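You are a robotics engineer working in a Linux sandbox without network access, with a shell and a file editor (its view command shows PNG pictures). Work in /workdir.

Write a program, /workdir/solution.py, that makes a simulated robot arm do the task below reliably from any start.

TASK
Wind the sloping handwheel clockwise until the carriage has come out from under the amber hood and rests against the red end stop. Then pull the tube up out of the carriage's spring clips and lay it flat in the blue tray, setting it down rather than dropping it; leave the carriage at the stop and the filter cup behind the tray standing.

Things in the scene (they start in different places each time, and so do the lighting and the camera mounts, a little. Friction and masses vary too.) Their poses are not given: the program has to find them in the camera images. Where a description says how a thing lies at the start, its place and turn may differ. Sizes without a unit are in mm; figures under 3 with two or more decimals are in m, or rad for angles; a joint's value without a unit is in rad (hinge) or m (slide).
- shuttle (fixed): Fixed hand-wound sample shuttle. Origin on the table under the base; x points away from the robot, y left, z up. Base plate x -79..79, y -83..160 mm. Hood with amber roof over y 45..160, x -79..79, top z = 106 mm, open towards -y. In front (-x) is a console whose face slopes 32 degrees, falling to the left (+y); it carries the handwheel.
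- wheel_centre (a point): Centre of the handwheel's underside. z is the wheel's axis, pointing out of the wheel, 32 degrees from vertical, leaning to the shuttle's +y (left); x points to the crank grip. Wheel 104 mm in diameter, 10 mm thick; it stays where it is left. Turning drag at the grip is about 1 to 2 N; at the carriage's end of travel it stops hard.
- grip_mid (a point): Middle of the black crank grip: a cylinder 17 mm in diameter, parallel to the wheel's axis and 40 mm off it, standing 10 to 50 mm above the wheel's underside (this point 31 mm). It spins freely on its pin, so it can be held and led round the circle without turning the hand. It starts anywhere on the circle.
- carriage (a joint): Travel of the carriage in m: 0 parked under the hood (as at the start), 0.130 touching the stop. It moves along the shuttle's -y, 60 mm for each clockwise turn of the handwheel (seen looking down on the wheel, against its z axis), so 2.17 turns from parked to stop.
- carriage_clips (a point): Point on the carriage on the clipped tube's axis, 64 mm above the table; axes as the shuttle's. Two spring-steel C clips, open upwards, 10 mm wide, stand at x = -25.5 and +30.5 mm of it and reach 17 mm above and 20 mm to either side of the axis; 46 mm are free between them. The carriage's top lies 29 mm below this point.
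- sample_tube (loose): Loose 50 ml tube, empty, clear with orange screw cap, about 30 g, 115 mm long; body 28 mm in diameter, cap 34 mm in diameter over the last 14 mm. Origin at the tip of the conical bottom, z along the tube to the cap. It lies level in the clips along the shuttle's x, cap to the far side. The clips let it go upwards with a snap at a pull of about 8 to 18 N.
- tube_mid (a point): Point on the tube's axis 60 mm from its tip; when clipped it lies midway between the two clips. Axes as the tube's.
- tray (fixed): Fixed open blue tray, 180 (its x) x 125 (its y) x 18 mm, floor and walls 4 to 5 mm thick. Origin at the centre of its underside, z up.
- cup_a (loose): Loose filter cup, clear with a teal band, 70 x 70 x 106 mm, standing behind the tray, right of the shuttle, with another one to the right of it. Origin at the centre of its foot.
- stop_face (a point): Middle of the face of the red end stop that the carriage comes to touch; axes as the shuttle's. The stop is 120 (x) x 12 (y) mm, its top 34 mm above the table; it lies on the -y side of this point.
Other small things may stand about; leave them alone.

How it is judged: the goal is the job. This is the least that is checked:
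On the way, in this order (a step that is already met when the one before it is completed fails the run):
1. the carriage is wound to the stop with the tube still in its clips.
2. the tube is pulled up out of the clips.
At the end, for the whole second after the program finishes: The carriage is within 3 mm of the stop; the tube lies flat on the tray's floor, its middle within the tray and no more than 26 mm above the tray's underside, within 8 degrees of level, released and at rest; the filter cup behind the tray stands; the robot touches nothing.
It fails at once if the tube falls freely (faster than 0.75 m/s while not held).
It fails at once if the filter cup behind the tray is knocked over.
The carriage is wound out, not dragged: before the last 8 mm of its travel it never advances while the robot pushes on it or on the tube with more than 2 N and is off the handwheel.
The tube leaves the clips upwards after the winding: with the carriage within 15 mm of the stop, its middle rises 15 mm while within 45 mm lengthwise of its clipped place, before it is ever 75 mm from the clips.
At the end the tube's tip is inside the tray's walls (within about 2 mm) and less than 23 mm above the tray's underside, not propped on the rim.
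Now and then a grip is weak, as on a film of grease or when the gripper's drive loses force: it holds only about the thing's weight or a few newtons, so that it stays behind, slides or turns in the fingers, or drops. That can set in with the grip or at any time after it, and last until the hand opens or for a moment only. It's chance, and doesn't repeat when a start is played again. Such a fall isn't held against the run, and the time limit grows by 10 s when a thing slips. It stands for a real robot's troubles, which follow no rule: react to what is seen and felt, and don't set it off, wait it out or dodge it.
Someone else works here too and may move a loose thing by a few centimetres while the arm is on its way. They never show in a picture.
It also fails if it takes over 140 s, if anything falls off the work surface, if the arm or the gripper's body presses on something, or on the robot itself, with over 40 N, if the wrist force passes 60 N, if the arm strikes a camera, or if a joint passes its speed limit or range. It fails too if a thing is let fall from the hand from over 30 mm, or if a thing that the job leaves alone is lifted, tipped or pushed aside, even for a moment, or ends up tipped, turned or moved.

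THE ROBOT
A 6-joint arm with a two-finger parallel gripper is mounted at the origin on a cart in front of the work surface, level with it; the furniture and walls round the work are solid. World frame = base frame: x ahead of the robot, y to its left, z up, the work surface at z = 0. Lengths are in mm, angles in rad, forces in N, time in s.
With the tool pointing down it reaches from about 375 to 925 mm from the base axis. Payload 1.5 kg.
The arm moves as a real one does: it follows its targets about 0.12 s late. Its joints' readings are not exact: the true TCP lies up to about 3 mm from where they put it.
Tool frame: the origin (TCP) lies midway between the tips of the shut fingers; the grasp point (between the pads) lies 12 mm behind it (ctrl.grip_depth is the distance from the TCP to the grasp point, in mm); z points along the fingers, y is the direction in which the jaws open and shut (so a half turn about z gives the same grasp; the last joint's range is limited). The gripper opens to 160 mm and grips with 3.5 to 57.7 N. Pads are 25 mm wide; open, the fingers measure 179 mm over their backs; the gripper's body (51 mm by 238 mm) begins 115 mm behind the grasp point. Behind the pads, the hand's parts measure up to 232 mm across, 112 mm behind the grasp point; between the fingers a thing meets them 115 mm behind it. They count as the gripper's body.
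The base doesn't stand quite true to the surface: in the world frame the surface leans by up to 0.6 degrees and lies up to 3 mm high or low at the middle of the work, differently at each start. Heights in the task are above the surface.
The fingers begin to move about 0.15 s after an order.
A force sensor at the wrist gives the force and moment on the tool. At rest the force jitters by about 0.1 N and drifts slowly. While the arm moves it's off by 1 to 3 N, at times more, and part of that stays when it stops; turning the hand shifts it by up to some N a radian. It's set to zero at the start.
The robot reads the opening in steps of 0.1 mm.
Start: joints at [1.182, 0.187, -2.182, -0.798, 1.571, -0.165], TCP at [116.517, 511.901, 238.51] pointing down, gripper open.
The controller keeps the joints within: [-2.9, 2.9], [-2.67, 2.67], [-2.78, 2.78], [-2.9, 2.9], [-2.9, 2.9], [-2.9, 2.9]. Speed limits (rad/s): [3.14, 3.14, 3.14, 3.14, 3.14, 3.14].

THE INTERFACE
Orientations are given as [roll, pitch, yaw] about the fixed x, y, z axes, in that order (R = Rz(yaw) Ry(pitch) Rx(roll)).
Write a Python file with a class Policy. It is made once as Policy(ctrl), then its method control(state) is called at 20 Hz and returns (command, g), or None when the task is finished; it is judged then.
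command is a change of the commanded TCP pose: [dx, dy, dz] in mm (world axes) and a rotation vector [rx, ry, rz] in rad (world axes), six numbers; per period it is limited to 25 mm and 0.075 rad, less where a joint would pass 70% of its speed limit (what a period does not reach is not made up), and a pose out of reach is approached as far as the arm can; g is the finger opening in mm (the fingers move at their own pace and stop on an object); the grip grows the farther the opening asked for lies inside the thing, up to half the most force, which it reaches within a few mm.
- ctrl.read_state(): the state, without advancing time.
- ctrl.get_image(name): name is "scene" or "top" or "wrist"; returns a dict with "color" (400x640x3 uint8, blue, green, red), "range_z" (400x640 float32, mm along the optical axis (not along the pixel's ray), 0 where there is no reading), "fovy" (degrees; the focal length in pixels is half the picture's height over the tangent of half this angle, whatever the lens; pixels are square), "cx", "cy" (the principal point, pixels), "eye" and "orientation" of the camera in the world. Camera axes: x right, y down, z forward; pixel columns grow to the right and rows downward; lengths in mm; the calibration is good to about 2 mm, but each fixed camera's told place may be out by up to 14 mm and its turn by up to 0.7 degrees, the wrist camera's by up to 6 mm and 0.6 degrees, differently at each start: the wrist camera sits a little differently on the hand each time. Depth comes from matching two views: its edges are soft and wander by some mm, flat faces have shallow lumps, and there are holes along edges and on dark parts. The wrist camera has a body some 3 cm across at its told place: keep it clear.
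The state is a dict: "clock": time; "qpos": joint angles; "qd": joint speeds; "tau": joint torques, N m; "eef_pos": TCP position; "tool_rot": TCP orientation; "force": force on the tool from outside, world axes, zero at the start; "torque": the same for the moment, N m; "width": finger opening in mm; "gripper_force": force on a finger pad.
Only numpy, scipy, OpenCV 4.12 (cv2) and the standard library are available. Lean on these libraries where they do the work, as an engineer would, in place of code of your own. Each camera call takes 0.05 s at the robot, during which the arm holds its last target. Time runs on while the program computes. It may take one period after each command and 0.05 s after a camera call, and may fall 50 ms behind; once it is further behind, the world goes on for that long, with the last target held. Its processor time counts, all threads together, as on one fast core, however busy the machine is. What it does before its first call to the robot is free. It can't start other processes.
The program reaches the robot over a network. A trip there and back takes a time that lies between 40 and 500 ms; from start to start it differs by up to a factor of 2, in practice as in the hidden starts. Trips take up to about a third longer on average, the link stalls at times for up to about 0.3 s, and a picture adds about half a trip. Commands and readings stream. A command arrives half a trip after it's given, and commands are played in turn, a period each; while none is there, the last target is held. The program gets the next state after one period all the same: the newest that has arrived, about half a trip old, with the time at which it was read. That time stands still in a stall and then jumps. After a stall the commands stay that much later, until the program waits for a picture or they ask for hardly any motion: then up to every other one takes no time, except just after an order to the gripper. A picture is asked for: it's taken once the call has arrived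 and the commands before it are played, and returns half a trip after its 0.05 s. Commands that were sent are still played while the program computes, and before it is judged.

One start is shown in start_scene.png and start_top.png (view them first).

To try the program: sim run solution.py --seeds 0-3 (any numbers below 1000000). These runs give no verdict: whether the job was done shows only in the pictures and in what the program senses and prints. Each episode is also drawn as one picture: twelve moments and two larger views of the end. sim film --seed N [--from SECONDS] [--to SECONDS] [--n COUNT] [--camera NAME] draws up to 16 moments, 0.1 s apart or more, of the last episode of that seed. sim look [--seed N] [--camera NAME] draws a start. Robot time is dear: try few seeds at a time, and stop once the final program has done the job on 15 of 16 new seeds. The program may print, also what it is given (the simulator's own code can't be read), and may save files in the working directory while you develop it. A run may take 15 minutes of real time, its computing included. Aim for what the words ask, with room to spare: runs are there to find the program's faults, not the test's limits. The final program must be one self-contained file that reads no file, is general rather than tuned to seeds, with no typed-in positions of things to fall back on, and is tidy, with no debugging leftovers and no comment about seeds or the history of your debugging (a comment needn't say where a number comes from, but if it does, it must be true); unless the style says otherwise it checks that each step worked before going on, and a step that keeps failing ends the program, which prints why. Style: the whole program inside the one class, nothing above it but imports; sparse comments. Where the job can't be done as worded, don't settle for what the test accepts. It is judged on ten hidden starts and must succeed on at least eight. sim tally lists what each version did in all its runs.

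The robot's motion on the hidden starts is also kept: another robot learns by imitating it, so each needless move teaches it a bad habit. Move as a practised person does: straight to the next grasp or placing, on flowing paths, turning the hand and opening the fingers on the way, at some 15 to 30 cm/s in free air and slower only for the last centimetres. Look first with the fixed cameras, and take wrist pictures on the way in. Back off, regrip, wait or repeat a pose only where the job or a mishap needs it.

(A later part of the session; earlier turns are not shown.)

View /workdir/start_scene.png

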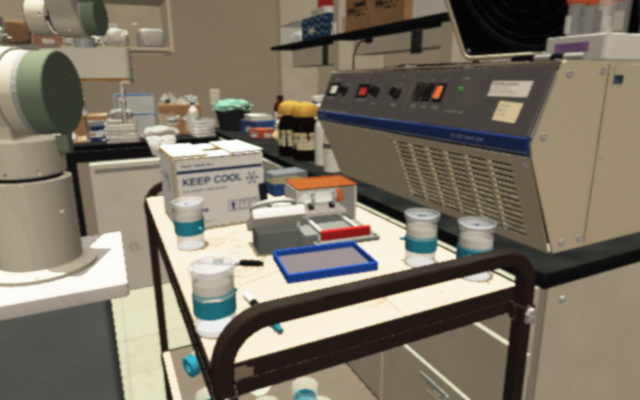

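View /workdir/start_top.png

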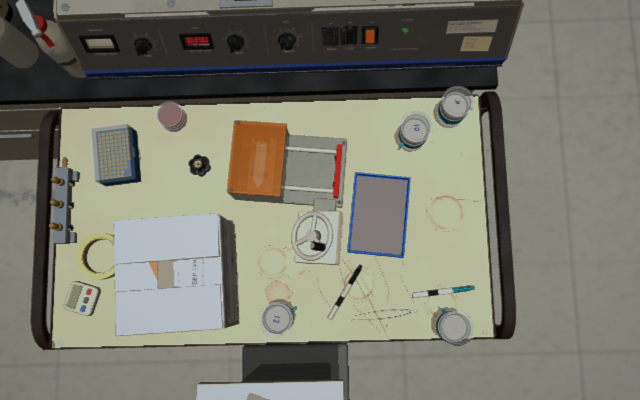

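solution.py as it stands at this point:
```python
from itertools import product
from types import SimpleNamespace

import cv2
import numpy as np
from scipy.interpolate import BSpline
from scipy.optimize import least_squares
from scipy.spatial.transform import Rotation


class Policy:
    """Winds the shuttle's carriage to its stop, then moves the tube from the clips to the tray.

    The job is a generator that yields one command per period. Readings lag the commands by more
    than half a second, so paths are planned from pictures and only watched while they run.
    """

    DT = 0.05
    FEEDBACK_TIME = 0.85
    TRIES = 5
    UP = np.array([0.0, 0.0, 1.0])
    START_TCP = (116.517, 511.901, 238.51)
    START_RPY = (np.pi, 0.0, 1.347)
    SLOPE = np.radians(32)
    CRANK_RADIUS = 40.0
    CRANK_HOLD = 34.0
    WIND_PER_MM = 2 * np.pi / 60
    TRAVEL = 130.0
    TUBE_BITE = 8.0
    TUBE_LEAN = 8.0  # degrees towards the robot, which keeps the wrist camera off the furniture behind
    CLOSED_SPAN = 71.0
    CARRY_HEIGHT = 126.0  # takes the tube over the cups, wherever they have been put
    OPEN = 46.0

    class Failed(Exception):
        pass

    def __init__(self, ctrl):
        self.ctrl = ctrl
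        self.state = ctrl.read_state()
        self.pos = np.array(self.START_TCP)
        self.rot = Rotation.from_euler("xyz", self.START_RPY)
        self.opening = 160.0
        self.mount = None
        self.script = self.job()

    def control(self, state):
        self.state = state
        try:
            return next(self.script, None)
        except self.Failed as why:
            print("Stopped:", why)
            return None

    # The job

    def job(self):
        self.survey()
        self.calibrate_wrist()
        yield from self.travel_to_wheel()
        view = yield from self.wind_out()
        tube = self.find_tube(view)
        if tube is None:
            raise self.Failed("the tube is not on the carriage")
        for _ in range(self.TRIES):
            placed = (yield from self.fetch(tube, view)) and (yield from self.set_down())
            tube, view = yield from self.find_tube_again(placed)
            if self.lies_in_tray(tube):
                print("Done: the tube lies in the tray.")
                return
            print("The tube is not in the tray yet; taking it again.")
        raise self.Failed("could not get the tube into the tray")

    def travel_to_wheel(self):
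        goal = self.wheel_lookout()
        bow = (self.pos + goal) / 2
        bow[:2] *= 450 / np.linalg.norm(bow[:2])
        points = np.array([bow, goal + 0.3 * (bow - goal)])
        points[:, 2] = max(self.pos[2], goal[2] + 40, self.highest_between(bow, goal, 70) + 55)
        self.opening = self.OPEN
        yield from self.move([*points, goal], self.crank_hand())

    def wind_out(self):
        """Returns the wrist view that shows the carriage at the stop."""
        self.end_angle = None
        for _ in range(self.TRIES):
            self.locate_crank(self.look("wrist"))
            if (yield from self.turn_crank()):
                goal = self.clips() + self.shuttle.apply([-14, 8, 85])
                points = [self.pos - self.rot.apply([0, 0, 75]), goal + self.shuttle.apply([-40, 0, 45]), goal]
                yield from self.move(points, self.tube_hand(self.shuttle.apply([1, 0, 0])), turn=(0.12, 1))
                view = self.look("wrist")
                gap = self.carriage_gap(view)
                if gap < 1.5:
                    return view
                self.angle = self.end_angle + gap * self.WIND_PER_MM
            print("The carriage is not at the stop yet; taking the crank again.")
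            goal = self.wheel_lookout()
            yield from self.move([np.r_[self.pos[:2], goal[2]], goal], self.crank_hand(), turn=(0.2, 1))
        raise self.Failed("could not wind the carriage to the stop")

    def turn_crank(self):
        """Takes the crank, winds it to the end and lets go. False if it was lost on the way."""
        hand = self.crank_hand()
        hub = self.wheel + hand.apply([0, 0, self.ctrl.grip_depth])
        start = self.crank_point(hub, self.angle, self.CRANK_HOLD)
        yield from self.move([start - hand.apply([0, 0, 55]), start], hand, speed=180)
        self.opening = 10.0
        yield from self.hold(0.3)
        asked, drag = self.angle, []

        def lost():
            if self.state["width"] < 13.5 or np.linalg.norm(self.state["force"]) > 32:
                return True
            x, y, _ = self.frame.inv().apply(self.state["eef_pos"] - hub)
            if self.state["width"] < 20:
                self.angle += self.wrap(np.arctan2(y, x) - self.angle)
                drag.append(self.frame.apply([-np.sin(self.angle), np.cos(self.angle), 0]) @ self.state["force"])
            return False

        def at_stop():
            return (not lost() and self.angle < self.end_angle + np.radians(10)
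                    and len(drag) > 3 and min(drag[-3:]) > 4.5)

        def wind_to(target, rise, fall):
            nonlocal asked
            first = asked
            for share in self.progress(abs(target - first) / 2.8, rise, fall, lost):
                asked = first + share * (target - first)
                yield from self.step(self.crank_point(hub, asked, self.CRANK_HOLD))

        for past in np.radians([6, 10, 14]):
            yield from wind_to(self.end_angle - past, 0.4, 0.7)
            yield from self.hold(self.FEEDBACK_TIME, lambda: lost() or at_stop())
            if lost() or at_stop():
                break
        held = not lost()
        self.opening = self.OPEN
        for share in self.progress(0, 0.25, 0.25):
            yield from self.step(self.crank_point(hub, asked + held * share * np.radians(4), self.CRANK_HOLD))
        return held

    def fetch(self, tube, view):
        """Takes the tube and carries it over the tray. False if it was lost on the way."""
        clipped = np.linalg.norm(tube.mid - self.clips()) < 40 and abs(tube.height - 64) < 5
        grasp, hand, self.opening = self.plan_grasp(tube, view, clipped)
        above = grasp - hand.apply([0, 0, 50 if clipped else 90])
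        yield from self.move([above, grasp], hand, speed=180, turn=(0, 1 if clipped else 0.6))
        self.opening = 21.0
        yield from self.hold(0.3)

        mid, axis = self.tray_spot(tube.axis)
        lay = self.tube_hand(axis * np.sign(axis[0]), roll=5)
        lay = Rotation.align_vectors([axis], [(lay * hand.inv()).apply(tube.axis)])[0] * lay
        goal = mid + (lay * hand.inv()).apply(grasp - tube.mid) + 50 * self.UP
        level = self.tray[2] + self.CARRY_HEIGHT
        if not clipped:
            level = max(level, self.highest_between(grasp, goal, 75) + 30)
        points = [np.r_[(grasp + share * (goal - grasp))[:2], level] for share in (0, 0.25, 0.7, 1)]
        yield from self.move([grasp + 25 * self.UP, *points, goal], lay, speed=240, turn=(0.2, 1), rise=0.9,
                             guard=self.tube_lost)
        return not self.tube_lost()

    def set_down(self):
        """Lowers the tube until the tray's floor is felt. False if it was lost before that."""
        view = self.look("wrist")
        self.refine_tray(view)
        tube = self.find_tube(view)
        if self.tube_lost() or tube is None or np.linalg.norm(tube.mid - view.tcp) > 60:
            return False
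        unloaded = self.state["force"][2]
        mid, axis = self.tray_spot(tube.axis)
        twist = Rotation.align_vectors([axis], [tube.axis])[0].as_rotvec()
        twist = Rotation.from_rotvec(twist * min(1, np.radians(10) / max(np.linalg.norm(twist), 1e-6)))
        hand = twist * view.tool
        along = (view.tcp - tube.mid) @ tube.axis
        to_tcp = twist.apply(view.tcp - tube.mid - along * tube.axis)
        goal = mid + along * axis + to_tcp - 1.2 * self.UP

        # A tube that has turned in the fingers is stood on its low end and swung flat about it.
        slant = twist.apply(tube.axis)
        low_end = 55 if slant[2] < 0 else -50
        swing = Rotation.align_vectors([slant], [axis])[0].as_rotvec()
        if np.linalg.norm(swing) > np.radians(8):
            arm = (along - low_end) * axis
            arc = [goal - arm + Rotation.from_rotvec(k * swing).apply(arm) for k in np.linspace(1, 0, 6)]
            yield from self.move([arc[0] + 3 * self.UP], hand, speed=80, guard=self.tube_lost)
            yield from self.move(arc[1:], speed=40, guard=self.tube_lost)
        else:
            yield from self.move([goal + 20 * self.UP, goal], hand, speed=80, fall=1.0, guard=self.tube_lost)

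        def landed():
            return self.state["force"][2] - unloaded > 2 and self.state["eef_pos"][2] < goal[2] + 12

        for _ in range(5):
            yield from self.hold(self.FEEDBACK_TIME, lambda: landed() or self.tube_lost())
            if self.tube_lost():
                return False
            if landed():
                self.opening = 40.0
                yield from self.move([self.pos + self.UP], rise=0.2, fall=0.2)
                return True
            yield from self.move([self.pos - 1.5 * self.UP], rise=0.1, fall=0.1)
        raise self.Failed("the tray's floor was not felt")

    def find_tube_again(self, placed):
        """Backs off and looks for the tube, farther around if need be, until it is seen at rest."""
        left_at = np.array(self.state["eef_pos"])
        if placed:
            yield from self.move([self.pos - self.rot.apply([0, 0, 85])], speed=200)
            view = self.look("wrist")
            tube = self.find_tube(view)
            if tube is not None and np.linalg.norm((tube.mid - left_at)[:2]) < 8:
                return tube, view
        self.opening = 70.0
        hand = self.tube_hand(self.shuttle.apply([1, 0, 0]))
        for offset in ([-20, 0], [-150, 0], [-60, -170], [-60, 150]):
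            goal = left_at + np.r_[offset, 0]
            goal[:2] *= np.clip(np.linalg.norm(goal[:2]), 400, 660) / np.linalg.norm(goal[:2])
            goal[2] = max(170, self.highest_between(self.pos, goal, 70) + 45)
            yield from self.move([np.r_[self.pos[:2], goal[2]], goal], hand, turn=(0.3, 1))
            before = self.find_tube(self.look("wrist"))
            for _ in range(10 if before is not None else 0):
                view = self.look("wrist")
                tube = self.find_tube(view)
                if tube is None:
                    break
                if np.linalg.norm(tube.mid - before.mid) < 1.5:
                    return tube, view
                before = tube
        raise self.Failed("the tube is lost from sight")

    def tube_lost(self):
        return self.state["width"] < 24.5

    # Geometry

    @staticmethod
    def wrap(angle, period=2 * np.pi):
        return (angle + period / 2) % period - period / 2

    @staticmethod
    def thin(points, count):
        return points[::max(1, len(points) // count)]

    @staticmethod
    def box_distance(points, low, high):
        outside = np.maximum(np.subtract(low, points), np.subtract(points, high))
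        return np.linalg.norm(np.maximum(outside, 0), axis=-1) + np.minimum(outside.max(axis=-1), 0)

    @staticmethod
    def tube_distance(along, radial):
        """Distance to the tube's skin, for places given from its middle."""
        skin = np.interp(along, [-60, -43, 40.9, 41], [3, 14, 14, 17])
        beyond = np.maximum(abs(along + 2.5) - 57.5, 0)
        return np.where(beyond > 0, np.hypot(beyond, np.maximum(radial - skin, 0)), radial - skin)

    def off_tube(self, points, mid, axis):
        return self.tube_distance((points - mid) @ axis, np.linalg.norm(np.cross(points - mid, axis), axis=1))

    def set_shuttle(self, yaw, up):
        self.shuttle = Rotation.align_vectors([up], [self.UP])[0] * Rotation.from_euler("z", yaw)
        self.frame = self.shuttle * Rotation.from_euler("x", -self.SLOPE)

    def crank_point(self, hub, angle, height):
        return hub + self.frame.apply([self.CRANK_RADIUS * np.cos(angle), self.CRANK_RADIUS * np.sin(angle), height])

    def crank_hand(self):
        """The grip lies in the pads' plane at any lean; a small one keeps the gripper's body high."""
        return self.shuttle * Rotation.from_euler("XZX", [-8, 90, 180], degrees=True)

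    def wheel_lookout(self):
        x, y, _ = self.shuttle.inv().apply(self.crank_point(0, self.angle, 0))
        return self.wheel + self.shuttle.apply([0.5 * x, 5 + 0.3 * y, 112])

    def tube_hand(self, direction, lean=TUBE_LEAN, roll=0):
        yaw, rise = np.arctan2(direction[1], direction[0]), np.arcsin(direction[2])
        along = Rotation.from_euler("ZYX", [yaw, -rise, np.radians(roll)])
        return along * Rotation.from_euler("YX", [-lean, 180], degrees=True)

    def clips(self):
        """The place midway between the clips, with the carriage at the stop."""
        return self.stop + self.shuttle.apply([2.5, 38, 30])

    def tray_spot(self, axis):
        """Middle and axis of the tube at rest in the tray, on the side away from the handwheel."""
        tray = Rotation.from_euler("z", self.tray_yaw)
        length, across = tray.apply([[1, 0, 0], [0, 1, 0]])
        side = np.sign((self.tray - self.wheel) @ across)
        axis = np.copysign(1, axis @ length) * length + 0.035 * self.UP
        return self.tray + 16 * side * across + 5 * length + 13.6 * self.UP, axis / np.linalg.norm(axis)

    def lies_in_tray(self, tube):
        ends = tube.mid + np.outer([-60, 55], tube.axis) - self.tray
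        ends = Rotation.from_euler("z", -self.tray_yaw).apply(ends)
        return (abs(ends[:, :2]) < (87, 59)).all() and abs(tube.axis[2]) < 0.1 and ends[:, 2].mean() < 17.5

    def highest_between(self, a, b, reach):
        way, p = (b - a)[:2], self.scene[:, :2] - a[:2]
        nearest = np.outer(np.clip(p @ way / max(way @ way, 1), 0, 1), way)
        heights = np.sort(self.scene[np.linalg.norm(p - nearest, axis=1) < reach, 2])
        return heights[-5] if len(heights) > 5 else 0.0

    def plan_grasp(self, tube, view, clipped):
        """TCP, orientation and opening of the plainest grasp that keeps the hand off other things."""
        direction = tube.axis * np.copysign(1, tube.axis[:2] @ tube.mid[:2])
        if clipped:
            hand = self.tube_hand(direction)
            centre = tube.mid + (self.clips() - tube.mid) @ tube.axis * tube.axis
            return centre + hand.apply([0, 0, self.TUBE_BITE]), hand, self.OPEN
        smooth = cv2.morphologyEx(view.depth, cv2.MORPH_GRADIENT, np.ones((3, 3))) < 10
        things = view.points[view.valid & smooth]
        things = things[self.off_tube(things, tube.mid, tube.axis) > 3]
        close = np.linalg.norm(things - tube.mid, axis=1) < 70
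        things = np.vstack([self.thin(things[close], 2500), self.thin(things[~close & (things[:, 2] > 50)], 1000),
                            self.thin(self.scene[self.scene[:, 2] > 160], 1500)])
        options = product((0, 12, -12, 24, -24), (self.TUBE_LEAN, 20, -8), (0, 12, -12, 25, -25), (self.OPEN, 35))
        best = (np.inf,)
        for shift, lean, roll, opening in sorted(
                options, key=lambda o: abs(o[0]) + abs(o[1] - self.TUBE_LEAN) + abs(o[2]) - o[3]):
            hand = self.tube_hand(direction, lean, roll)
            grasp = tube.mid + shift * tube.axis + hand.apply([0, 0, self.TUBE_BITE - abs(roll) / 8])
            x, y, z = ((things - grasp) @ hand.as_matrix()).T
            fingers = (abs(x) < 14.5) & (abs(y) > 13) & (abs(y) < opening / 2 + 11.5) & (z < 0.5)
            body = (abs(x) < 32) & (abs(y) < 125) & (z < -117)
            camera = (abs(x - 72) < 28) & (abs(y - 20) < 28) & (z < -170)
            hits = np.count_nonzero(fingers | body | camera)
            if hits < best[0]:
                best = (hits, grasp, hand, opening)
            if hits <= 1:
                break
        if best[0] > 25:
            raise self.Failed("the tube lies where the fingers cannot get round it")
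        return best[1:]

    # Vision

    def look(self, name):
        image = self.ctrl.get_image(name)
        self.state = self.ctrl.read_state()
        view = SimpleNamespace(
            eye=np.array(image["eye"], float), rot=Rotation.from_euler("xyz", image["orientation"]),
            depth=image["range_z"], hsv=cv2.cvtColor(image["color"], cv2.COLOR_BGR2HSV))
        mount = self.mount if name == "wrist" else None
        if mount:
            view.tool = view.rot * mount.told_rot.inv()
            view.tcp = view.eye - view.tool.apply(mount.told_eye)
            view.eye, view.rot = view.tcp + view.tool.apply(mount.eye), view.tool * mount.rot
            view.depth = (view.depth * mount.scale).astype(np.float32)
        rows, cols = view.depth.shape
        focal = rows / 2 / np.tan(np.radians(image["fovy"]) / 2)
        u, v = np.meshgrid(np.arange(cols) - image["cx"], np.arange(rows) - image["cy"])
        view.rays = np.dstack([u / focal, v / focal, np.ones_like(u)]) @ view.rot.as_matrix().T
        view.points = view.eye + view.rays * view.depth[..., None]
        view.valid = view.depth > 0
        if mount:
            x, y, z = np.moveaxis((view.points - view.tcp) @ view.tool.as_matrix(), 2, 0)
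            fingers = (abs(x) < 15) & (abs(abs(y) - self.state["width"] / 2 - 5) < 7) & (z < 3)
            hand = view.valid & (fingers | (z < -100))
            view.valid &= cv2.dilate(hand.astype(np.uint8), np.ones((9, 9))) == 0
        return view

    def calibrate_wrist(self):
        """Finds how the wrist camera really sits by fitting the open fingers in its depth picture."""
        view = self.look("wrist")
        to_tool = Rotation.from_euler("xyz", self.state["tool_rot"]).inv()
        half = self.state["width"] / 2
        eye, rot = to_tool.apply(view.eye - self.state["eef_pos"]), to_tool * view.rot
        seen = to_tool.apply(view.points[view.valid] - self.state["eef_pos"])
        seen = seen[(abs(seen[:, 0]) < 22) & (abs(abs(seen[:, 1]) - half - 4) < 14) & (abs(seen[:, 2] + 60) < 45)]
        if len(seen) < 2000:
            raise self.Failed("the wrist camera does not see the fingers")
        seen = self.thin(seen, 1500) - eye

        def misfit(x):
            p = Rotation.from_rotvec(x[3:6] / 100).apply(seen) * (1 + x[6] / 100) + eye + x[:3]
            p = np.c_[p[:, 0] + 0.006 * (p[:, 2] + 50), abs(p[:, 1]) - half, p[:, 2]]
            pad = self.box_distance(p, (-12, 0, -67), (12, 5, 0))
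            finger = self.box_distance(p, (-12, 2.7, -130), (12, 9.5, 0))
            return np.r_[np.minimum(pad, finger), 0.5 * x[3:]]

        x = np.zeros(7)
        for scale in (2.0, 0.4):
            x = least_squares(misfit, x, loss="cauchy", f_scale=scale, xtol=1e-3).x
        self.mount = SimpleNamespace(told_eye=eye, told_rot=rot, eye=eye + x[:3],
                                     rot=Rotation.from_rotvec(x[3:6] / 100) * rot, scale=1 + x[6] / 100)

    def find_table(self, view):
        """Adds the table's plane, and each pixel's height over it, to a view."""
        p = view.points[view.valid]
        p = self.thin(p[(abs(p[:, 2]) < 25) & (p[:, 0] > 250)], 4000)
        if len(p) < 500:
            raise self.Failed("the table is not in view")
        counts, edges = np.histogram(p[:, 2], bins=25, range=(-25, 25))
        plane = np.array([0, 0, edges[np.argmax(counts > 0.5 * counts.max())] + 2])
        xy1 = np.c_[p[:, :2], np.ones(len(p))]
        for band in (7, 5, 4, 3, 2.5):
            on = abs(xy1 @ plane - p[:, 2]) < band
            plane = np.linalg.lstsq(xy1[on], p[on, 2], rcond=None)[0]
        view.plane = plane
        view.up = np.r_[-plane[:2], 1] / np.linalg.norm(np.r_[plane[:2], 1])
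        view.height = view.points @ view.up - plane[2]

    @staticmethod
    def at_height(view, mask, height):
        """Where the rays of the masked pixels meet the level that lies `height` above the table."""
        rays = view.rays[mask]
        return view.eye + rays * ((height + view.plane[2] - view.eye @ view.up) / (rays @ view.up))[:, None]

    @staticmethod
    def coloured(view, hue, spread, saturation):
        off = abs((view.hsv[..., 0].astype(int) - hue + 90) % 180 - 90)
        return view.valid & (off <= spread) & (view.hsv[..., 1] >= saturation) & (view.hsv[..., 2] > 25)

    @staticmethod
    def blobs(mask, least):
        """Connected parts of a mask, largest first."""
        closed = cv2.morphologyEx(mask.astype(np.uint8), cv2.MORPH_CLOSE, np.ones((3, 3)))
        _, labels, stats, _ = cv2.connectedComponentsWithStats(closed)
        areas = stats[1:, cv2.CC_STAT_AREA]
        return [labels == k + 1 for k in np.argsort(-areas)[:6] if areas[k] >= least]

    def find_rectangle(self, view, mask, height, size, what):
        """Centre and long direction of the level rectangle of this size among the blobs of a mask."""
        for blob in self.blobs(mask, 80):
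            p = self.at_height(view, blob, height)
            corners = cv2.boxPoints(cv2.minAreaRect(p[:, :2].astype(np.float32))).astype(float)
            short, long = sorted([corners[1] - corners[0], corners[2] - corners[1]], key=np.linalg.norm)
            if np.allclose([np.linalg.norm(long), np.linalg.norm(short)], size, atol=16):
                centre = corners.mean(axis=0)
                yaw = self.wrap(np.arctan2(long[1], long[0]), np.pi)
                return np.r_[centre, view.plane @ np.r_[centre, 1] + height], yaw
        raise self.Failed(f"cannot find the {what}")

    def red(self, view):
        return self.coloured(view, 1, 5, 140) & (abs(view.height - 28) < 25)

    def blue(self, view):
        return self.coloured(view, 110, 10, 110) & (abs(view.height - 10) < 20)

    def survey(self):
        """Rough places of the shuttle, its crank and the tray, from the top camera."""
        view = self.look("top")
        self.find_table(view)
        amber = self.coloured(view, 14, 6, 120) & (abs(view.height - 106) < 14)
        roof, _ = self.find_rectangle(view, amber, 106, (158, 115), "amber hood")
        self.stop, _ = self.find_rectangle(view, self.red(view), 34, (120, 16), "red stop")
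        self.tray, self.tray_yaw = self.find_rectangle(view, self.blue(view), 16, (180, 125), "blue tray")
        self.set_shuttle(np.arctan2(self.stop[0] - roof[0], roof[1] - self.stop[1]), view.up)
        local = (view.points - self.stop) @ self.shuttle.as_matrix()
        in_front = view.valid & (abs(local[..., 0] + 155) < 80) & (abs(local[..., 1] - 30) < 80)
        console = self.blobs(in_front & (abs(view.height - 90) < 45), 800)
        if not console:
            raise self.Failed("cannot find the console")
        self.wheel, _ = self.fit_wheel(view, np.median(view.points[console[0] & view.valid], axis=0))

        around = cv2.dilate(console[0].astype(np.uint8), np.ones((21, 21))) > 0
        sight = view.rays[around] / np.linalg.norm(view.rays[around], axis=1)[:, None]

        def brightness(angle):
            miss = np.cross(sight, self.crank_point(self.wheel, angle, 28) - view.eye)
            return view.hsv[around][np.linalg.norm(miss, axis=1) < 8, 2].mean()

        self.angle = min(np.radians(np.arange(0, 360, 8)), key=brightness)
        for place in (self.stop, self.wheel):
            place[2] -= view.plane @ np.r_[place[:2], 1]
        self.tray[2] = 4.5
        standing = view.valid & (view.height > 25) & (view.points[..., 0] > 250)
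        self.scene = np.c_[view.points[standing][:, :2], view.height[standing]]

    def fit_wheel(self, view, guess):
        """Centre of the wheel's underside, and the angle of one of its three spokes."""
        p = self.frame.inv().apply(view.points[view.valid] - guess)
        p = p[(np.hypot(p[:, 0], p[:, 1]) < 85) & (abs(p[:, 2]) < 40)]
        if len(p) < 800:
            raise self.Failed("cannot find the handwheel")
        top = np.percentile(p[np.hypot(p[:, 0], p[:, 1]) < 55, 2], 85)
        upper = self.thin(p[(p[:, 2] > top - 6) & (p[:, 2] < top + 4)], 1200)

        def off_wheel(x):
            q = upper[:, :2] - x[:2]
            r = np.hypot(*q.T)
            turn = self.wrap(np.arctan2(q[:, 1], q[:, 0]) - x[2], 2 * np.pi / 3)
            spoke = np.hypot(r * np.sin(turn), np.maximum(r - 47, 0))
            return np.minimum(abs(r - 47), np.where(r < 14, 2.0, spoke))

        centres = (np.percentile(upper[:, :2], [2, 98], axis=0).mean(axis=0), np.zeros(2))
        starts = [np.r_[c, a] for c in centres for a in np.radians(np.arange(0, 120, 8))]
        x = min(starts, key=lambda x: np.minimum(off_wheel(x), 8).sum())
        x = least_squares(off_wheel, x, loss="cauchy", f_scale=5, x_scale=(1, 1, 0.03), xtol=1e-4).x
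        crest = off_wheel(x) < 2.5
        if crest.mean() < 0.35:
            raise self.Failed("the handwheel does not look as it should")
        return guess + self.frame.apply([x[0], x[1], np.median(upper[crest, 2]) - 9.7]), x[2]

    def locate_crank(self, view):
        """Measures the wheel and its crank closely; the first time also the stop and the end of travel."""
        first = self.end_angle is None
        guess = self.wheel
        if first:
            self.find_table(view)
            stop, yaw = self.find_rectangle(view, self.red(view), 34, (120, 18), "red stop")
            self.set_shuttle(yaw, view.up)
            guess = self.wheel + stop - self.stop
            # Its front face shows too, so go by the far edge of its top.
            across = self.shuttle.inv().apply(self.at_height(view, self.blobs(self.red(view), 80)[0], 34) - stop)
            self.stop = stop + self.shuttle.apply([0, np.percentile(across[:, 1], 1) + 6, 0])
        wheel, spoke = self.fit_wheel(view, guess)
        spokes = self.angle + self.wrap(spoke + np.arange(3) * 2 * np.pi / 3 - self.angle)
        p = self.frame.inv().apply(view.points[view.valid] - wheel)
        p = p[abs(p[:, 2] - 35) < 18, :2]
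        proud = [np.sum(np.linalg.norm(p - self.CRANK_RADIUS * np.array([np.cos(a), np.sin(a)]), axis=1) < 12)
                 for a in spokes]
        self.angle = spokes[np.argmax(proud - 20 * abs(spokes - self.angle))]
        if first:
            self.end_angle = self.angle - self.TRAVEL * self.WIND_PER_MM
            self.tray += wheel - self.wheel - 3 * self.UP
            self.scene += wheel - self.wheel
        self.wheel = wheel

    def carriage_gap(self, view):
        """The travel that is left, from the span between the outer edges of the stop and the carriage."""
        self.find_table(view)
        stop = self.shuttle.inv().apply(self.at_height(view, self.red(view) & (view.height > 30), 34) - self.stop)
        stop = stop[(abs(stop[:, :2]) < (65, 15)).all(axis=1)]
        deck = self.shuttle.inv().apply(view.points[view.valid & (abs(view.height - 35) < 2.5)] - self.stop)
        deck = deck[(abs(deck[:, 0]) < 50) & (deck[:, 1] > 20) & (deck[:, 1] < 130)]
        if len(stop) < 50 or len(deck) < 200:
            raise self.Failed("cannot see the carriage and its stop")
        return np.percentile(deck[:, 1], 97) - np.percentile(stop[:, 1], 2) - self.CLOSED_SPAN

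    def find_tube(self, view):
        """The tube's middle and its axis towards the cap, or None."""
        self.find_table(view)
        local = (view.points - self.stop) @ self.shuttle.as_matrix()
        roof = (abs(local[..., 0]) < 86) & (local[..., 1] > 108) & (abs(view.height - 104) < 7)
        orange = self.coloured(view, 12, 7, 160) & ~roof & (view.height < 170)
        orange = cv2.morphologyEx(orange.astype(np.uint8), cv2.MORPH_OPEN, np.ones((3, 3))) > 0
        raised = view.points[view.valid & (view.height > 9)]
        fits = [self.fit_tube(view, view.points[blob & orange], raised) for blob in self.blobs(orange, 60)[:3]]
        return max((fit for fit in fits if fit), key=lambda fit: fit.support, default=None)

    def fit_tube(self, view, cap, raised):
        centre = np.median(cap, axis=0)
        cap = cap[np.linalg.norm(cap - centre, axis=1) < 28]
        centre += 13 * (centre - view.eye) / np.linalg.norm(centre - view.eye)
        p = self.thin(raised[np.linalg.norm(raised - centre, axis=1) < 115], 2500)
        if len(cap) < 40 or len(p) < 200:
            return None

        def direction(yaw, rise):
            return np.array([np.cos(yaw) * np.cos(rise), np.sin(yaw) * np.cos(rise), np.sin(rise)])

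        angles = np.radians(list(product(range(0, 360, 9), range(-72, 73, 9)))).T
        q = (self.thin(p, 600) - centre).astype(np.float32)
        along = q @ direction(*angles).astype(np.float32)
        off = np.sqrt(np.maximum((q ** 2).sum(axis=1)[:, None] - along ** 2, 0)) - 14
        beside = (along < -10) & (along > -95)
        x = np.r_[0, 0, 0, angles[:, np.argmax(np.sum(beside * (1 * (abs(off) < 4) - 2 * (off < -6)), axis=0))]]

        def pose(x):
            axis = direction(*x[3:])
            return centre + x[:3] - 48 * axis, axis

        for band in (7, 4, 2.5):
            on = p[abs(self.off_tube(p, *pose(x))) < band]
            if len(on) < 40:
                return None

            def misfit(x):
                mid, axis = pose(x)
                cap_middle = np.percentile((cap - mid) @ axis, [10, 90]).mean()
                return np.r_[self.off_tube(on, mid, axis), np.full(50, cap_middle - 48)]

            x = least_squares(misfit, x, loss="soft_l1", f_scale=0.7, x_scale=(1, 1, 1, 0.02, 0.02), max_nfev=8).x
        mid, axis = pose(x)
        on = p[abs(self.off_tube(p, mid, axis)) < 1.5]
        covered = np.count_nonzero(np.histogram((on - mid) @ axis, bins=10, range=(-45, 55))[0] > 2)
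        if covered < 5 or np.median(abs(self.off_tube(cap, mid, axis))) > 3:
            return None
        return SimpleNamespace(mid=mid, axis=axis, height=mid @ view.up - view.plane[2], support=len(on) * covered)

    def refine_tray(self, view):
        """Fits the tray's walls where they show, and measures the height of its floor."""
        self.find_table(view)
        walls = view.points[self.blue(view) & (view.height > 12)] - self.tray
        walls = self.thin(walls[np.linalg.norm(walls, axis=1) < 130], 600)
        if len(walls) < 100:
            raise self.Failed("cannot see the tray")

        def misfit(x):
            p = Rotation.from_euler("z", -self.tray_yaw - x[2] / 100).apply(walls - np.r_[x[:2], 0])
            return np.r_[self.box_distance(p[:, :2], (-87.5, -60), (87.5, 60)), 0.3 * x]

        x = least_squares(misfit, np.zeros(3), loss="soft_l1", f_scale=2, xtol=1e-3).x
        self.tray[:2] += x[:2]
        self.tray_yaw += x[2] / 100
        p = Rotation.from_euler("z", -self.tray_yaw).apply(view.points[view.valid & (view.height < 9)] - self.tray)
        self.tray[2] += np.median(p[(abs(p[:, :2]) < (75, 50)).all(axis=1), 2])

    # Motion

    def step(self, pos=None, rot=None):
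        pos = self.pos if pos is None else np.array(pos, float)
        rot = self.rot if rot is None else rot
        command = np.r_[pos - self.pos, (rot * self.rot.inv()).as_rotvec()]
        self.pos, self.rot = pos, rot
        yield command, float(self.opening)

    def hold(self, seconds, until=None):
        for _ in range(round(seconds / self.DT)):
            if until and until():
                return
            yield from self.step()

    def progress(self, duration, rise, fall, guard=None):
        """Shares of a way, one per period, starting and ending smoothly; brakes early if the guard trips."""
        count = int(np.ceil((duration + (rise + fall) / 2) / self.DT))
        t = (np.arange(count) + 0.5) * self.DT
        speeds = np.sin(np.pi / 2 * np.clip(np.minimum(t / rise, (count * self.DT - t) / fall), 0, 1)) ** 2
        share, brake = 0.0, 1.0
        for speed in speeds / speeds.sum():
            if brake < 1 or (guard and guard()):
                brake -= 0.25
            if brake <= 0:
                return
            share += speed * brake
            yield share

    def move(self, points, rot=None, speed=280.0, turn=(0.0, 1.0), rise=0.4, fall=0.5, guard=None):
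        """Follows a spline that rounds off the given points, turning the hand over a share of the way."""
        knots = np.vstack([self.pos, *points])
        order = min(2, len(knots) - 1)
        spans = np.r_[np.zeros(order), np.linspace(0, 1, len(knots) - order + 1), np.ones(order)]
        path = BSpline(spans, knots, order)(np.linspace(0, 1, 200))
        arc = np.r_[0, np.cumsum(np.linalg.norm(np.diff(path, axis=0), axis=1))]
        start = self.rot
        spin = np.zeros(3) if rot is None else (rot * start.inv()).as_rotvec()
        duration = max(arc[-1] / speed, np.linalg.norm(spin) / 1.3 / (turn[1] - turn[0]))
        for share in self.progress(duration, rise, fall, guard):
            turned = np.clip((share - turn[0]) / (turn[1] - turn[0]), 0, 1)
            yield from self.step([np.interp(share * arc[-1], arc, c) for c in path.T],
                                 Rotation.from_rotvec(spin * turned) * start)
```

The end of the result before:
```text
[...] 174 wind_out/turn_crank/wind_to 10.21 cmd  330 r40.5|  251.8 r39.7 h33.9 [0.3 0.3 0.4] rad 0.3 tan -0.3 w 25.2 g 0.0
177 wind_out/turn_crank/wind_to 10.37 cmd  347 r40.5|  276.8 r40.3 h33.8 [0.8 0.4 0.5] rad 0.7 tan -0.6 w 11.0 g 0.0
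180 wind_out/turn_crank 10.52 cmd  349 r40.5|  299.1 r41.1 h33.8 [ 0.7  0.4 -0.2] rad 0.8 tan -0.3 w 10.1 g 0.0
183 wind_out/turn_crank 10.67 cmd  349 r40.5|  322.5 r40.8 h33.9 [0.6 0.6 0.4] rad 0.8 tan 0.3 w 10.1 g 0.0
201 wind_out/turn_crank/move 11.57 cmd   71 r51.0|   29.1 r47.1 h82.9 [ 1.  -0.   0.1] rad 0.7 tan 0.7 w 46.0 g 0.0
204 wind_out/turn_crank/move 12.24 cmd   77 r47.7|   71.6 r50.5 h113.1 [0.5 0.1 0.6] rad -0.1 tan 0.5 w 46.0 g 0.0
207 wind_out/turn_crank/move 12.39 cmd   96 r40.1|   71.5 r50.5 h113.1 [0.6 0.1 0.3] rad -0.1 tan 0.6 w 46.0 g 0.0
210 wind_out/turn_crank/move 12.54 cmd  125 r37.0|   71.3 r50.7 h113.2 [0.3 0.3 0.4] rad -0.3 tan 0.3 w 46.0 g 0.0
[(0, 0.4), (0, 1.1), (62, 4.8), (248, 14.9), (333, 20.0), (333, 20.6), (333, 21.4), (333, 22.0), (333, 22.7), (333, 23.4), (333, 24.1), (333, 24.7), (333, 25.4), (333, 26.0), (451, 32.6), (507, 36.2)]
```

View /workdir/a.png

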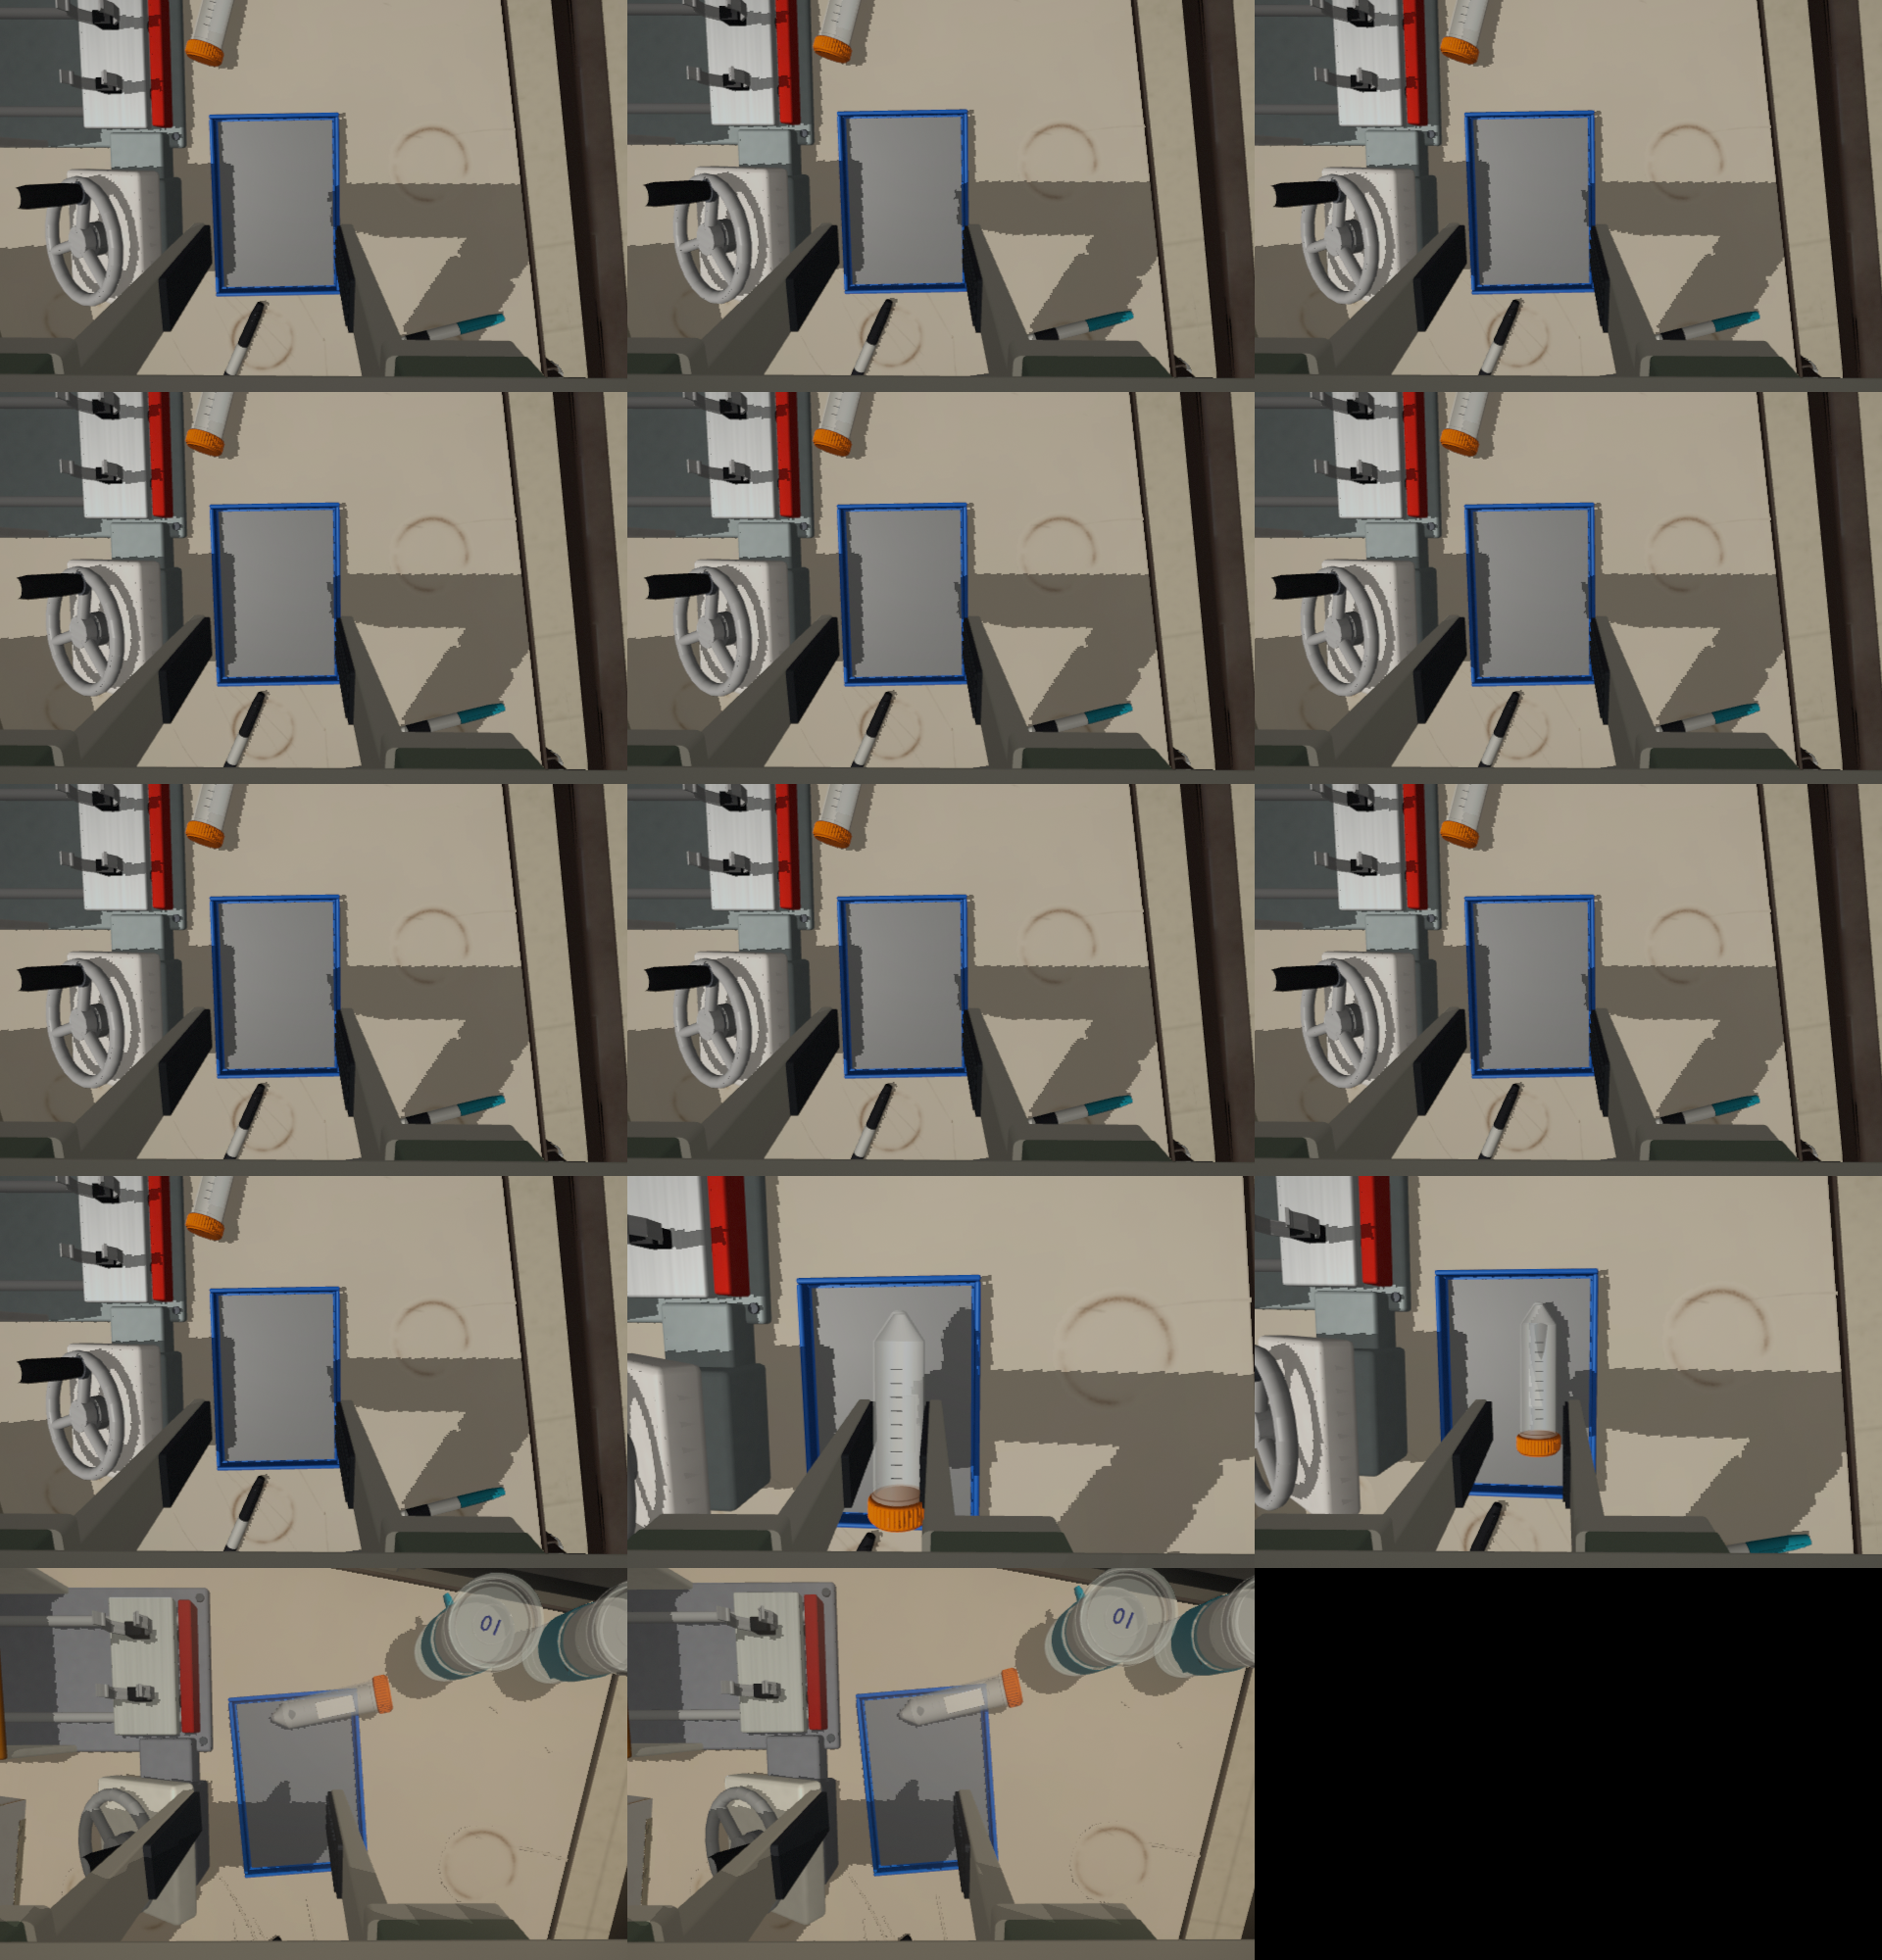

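```bash
cd /workdir; python3 - <<'E'
s=open('solution.py').read()
def rep(a,b):
    global s
    assert s.count(a)==1,(a,s.count(a)); s=s.replace(a,b)
a=s.index("    def find_tube_again"); b=s.index("    # Geometry")
s=s[:a]+'''    def find_tube_again(self, placed):
        """Backs off and looks for the tube, farther around if need be, until it is seen at rest."""
        if placed:
            yield from self.move([self.pos - self.rot.apply([0, 0, 85])], speed=200)
            view = self.look("wrist")
            tube = self.find_tube(view)
            if tube and np.linalg.norm((tube.mid - self.held_at)[:2]) < 8:
                return tube, view
        self.opening = 70.0
        for offset in ([0, 0, 0], [-130, 0, 0], [-40, -170, 0], [-40, 150, 0]):
            yield from self.hover_over(self.held_at + offset)
            before = None
            for _ in range(10):
                view = self.look("wrist")
                tube = self.find_tube(view)
                if tube is None:
                    break
                if self.is_clipped(tube) or (before and np.linalg.norm(tube.mid - before.mid) < 2.5):
                    return tube, view
                if np.linalg.norm((tube.mid - self.pos)[:2]) > 90 and not self.lies_in_tray(tube):
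                    yield from self.hover_over(tube.mid)
                before = tube
        raise self.Failed("the tube is not to be seen lying still")

    def hover_over(self, place):
        goal = np.array([np.clip(place[0] - 20, 390, self.wall - 110), place[1], 0.0])
        goal[2] = max(170, self.highest_between(self.pos, goal, 60) + 35)
        yield from self.move([np.r_[self.pos[:2], goal[2]], goal], self.tube_hand(self.shuttle.apply([1, 0, 0])),
                             turn=(0.3, 1))

    def tube_lost(self):
        if self.state["width"] > 24.5 and self.state["gripper_force"] > 0.1:
            self.held_at = np.array(self.state["eef_pos"])
        return self.state["width"] < 24.5

'''+s[b:]
rep("        clipped = np.linalg.norm(tube.mid - self.clips()) < 40 and abs(tube.height - 64) < 5\n","        clipped = self.is_clipped(tube)\n        self.held_at = tube.mid\n")
rep("    def tray_spot(",'''    def is_clipped(self, tube):
        x, y, z = abs(self.shuttle.inv().apply(tube.mid - self.clips()))
        return x < 25 and y < 7 and z < 5

    def tray_spot(''')
rep("height=mid @ view.up - view.plane[2], ","")
rep('''        points = [np.r_[(grasp + share * (goal - grasp))[:2], level] for share in (0, 0.25, 0.7, 1)]
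        yield from self.move([grasp + 25 * self.UP, *points, goal], lay, speed=240, turn=(0.2, 1), rise=0.9,
                             guard=self.tube_lost)
''','''        out = self.UP if clipped else hand.apply([0, 0, -1])
        clear = grasp + out * (level - grasp[2]) / out[2]
        points = [np.r_[(clear + share * (goal - clear))[:2], level] for share in (0, 0.25, 0.7, 1)]
        yield from self.move([grasp + 25 * out, *points, goal], lay, speed=240, turn=(0.2 if clipped else 0.35, 1),
                             rise=0.9, guard=self.tube_lost)
''')
rep('''        way, p = (b - a)[:2], self.scene[:, :2] - a[:2]
        nearest = np.outer(np.clip(p @ way / max(way @ way, 1), 0, 1), way)
        heights = np.sort(self.scene[np.linalg.norm(p - nearest, axis=1) < reach, 2])
''','''        things = self.scene[self.scene[:, 0] < self.wall - 10]
        way, p = (b - a)[:2], things[:, :2] - a[:2]
        nearest = np.outer(np.clip(p @ way / max(way @ way, 1), 0, 1), way)
        heights = np.sort(things[np.linalg.norm(p - nearest, axis=1) < reach, 2])
''')
rep('''view.height[standing]]
''','''view.height[standing]]
        tall = self.scene[(self.scene[:, 2] > 225) & (self.scene[:, 0] > self.stop[0]), 0]
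        self.wall = np.percentile(tall, 1) if len(tall) > 100 else np.inf
''')
rep('''            self.scene += wheel - self.wheel
''','''            self.scene += wheel - self.wheel
            self.wall += (wheel - self.wheel)[0]
''')
rep('''            if self.state["width"] < 20:
''','''            if self.state["width"] < 20 and self.state["gripper_force"] > 0.1:
''')
open('solution.py','w').write(s)
w=open('wrap.txt').read().replace("round(t.height,1),","'wall',round(s.wall),")
open('wrap.txt','w').write(w)
E
cat > swing.txt <<'E'
FAULT={90368:[('down',7,12,31.)],33920:[('carry',27,33,31.)],18853:[('carry',20,25,31.)]}
_P2=Policy
class Policy(_P2):
    _k=0
    def lies_in_tray(s,t):
        r=super().lies_in_tray(t)
        if not s._f and s._k<2: s._k+=1; return False
        return r
    def plan_grasp(s,t,v,c):
        r=super().plan_grasp(t,v,c)
        if not s._f and not c:
            d=t.axis*np.sign(t.axis[0]); h=s.tube_hand(d,-25 if s._k==1 else -45,5); t.axis=(h*s.tube_hand(d,8,5).inv()).apply(t.axis)
            return t.mid+h.apply([0,0,3.]),h,44.
        return r
E
cat solution.py wrap.txt swing.txt > dev.py;  sim run dev.py --seeds 0-3
```

```text
seed 0: ran (41.41 s, 0.51 s of it while the program computed)
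  peaks (forces smoothed over 0.04 s; joint_speed as a share of its limit): {'wrist_N': 16.98, 'joint_speed': 0.71}
  printed:
    crank: expected 240 seen 244 left 780
    gap 0.4
    t=15.0 grasp True tube [ 6.  37.1 30.2] [57.3  0.1  0.6] wall 761 -> [-2.3  0.4 -7.9] [-8.1  1.5 56.7] 46.0
    t=22.9 tube in tray frame [  5.3 -16.3  13.4] [57.3 -0.   2.4]
    The tube is not in the tray yet; taking it again.
    t=22.9 grasp False tube [ -78.2 -120.6  -13.7] [57.   5.7  2.7] wall 761 -> [ 1.4 -0.1 -7.9] [-10.3   0.9  56.4] 46.0
    t=30.9 tube in tray frame [  9.1 -21.2  13.2] [57.2  2.6  2.2]
    The tube is not in the tray yet; taking it again.
    t=30.9 grasp False tube [ -73.8 -125.1  -13.9] [56.7  8.1  2.4] wall 761 -> [ 1.4 -0.1 -7.9] [-10.1   0.5  56.4] 46.0
    t=39.8 tube in tray frame [17.5 -7.8 13.3] [57.2 -3.6  1.7]
    Done: the tube lies in the tray.
    log d/r91881.pkl {'travel_to_wheel': 2.6, 'turn_crank': 17.0, 'wind_out': 16.7, 'fetch': 7.8, 'set_down': 9.1, 'find_tube_again': 9.2, '-': 1.2} wheel [463.6 -57.7  85.1]
seed 1: ran (22.92 s, 0.28 s of it while the program computed)
  peaks (forces smoothed over 0.04 s; joint_speed as a share of its limit): {'wrist_N': 50.72, 'joint_speed': 0.43}
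  printed:
    crank: expected 344 seen 344 left 780
    gap 0.1
    t=14.0 grasp True tube [ 4.2 37.1 30.3] [57.3 -0.1  0.6] wall 767 -> [-0.6 -0.1 -7.9] [-7.7 -1.4 56.8] 46.0
    t=21.4 tube in tray frame [ 4.9 -6.3 13.6] [57.2 -2.3  1.9]
    Done: the tube lies in the tray.
    log d/r90368.pkl {'travel_to_wheel': 2.1, 'turn_crank': 13.5, 'wind_out': 13.6, 'fetch': 9.0, 'set_down': 23.7, 'hover_over': 51.0, '-': 1.0} wheel [495.1 -64.2  82.1]
seed 2: ran (32.97 s, 0.41 s of it while the program computed)
  peaks (forces smoothed over 0.04 s; joint_speed as a share of its limit): {'wrist_N': 14.29, 'joint_speed': 0.4}; upsets: ['cup_a was moved 19 mm at 16.1 s']
  printed:
    crank: expected 48 seen 47 left 780
    gap 0.3
    t=14.9 grasp True tube [ 5.7 37.  30.5] [57.3  0.2  0.7] wall 761 -> [-2.   0.3 -7.9] [-8.2  1.3 56.7] 46.0
    t=20.4 tube in tray frame [196.9  51.7   8.9] [-52.5  22.9   2.6]
    t=23.3 tube in tray frame [197.5  50.8   8.9] [-52.4  23.2   2.6]
    The tube is not in the tray yet; taking it again.
    t=23.3 grasp False tube [ 62.6 -54.7 -17.3] [-52.7  22.5   2. ] wall 761 -> [ 1.2  0.8 -6.3] [-10.9  -7.   55.8] 46.0
    t=31.5 tube in tray frame [  6.1 -15.7  13.3] [-57.3   0.1   2.2]
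    Done: the tube lies in the tray.
    log d/r33920.pkl {'travel_to_wheel': 2.1, 'turn_crank': 14.6, 'wind_out': 14.6, 'fetch': 9.8, 'hover_over': 7.3, 'set_down': 2.4, 'find_tube_again': 2.3, '-': 1.2} wheel [499.2 -92.3  81.6]
seed 3: ran (30.27 s, 0.51 s of it while the program computed)
  peaks (forces smoothed over 0.04 s; joint_speed as a share of its limit): {'wrist_N': 15.78, 'joint_speed': 0.41}; upsets: ['cup_a was moved 25 mm at 6.7 s']
  printed:
    crank: expected 168 seen 162 left 780
    gap 0.2
    t=15.4 grasp True tube [ 6.2 38.2 30.2] [57.3  0.1  0.6] wall 761 -> [-2.5 -0.1 -8. ] [-8.9 -0.3 56.6] 46.0
    t=21.1 tube in tray frame [127.  144.4  79.8] [57.2  2.1  1.2]
    The tube is not in the tray yet; taking it again.
    t=21.1 grasp False tube [ 6.7 37.7 49.6] [57.3  0.1  0.9] wall 761 -> [ 1.3  0.  -7.9] [-9.2 -0.3 56.6] 46.0
    t=28.7 tube in tray frame [  6.  -15.8  13.3] [57.2  0.   2.9]
    Done: the tube lies in the tray.
    log d/r18853.pkl {'travel_to_wheel': 2.0, 'turn_crank': 15.6, 'wind_out': 15.7, 'fetch': 12.6, 'hover_over': 3.4, 'set_down': 4.3, 'find_tube_again': 4.7, '-': 0.7} wheel [ 493.6 -221.9   78.7]
seed 0 drawn, picture: /workdir/pics/film_28_0.png
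seed 1 drawn, picture: /workdir/pics/film_28_1.png
seed 2 drawn, picture: /workdir/pics/film_28_2.png
seed 3 drawn, picture: /workdir/pics/film_28_3.png
4 run
```

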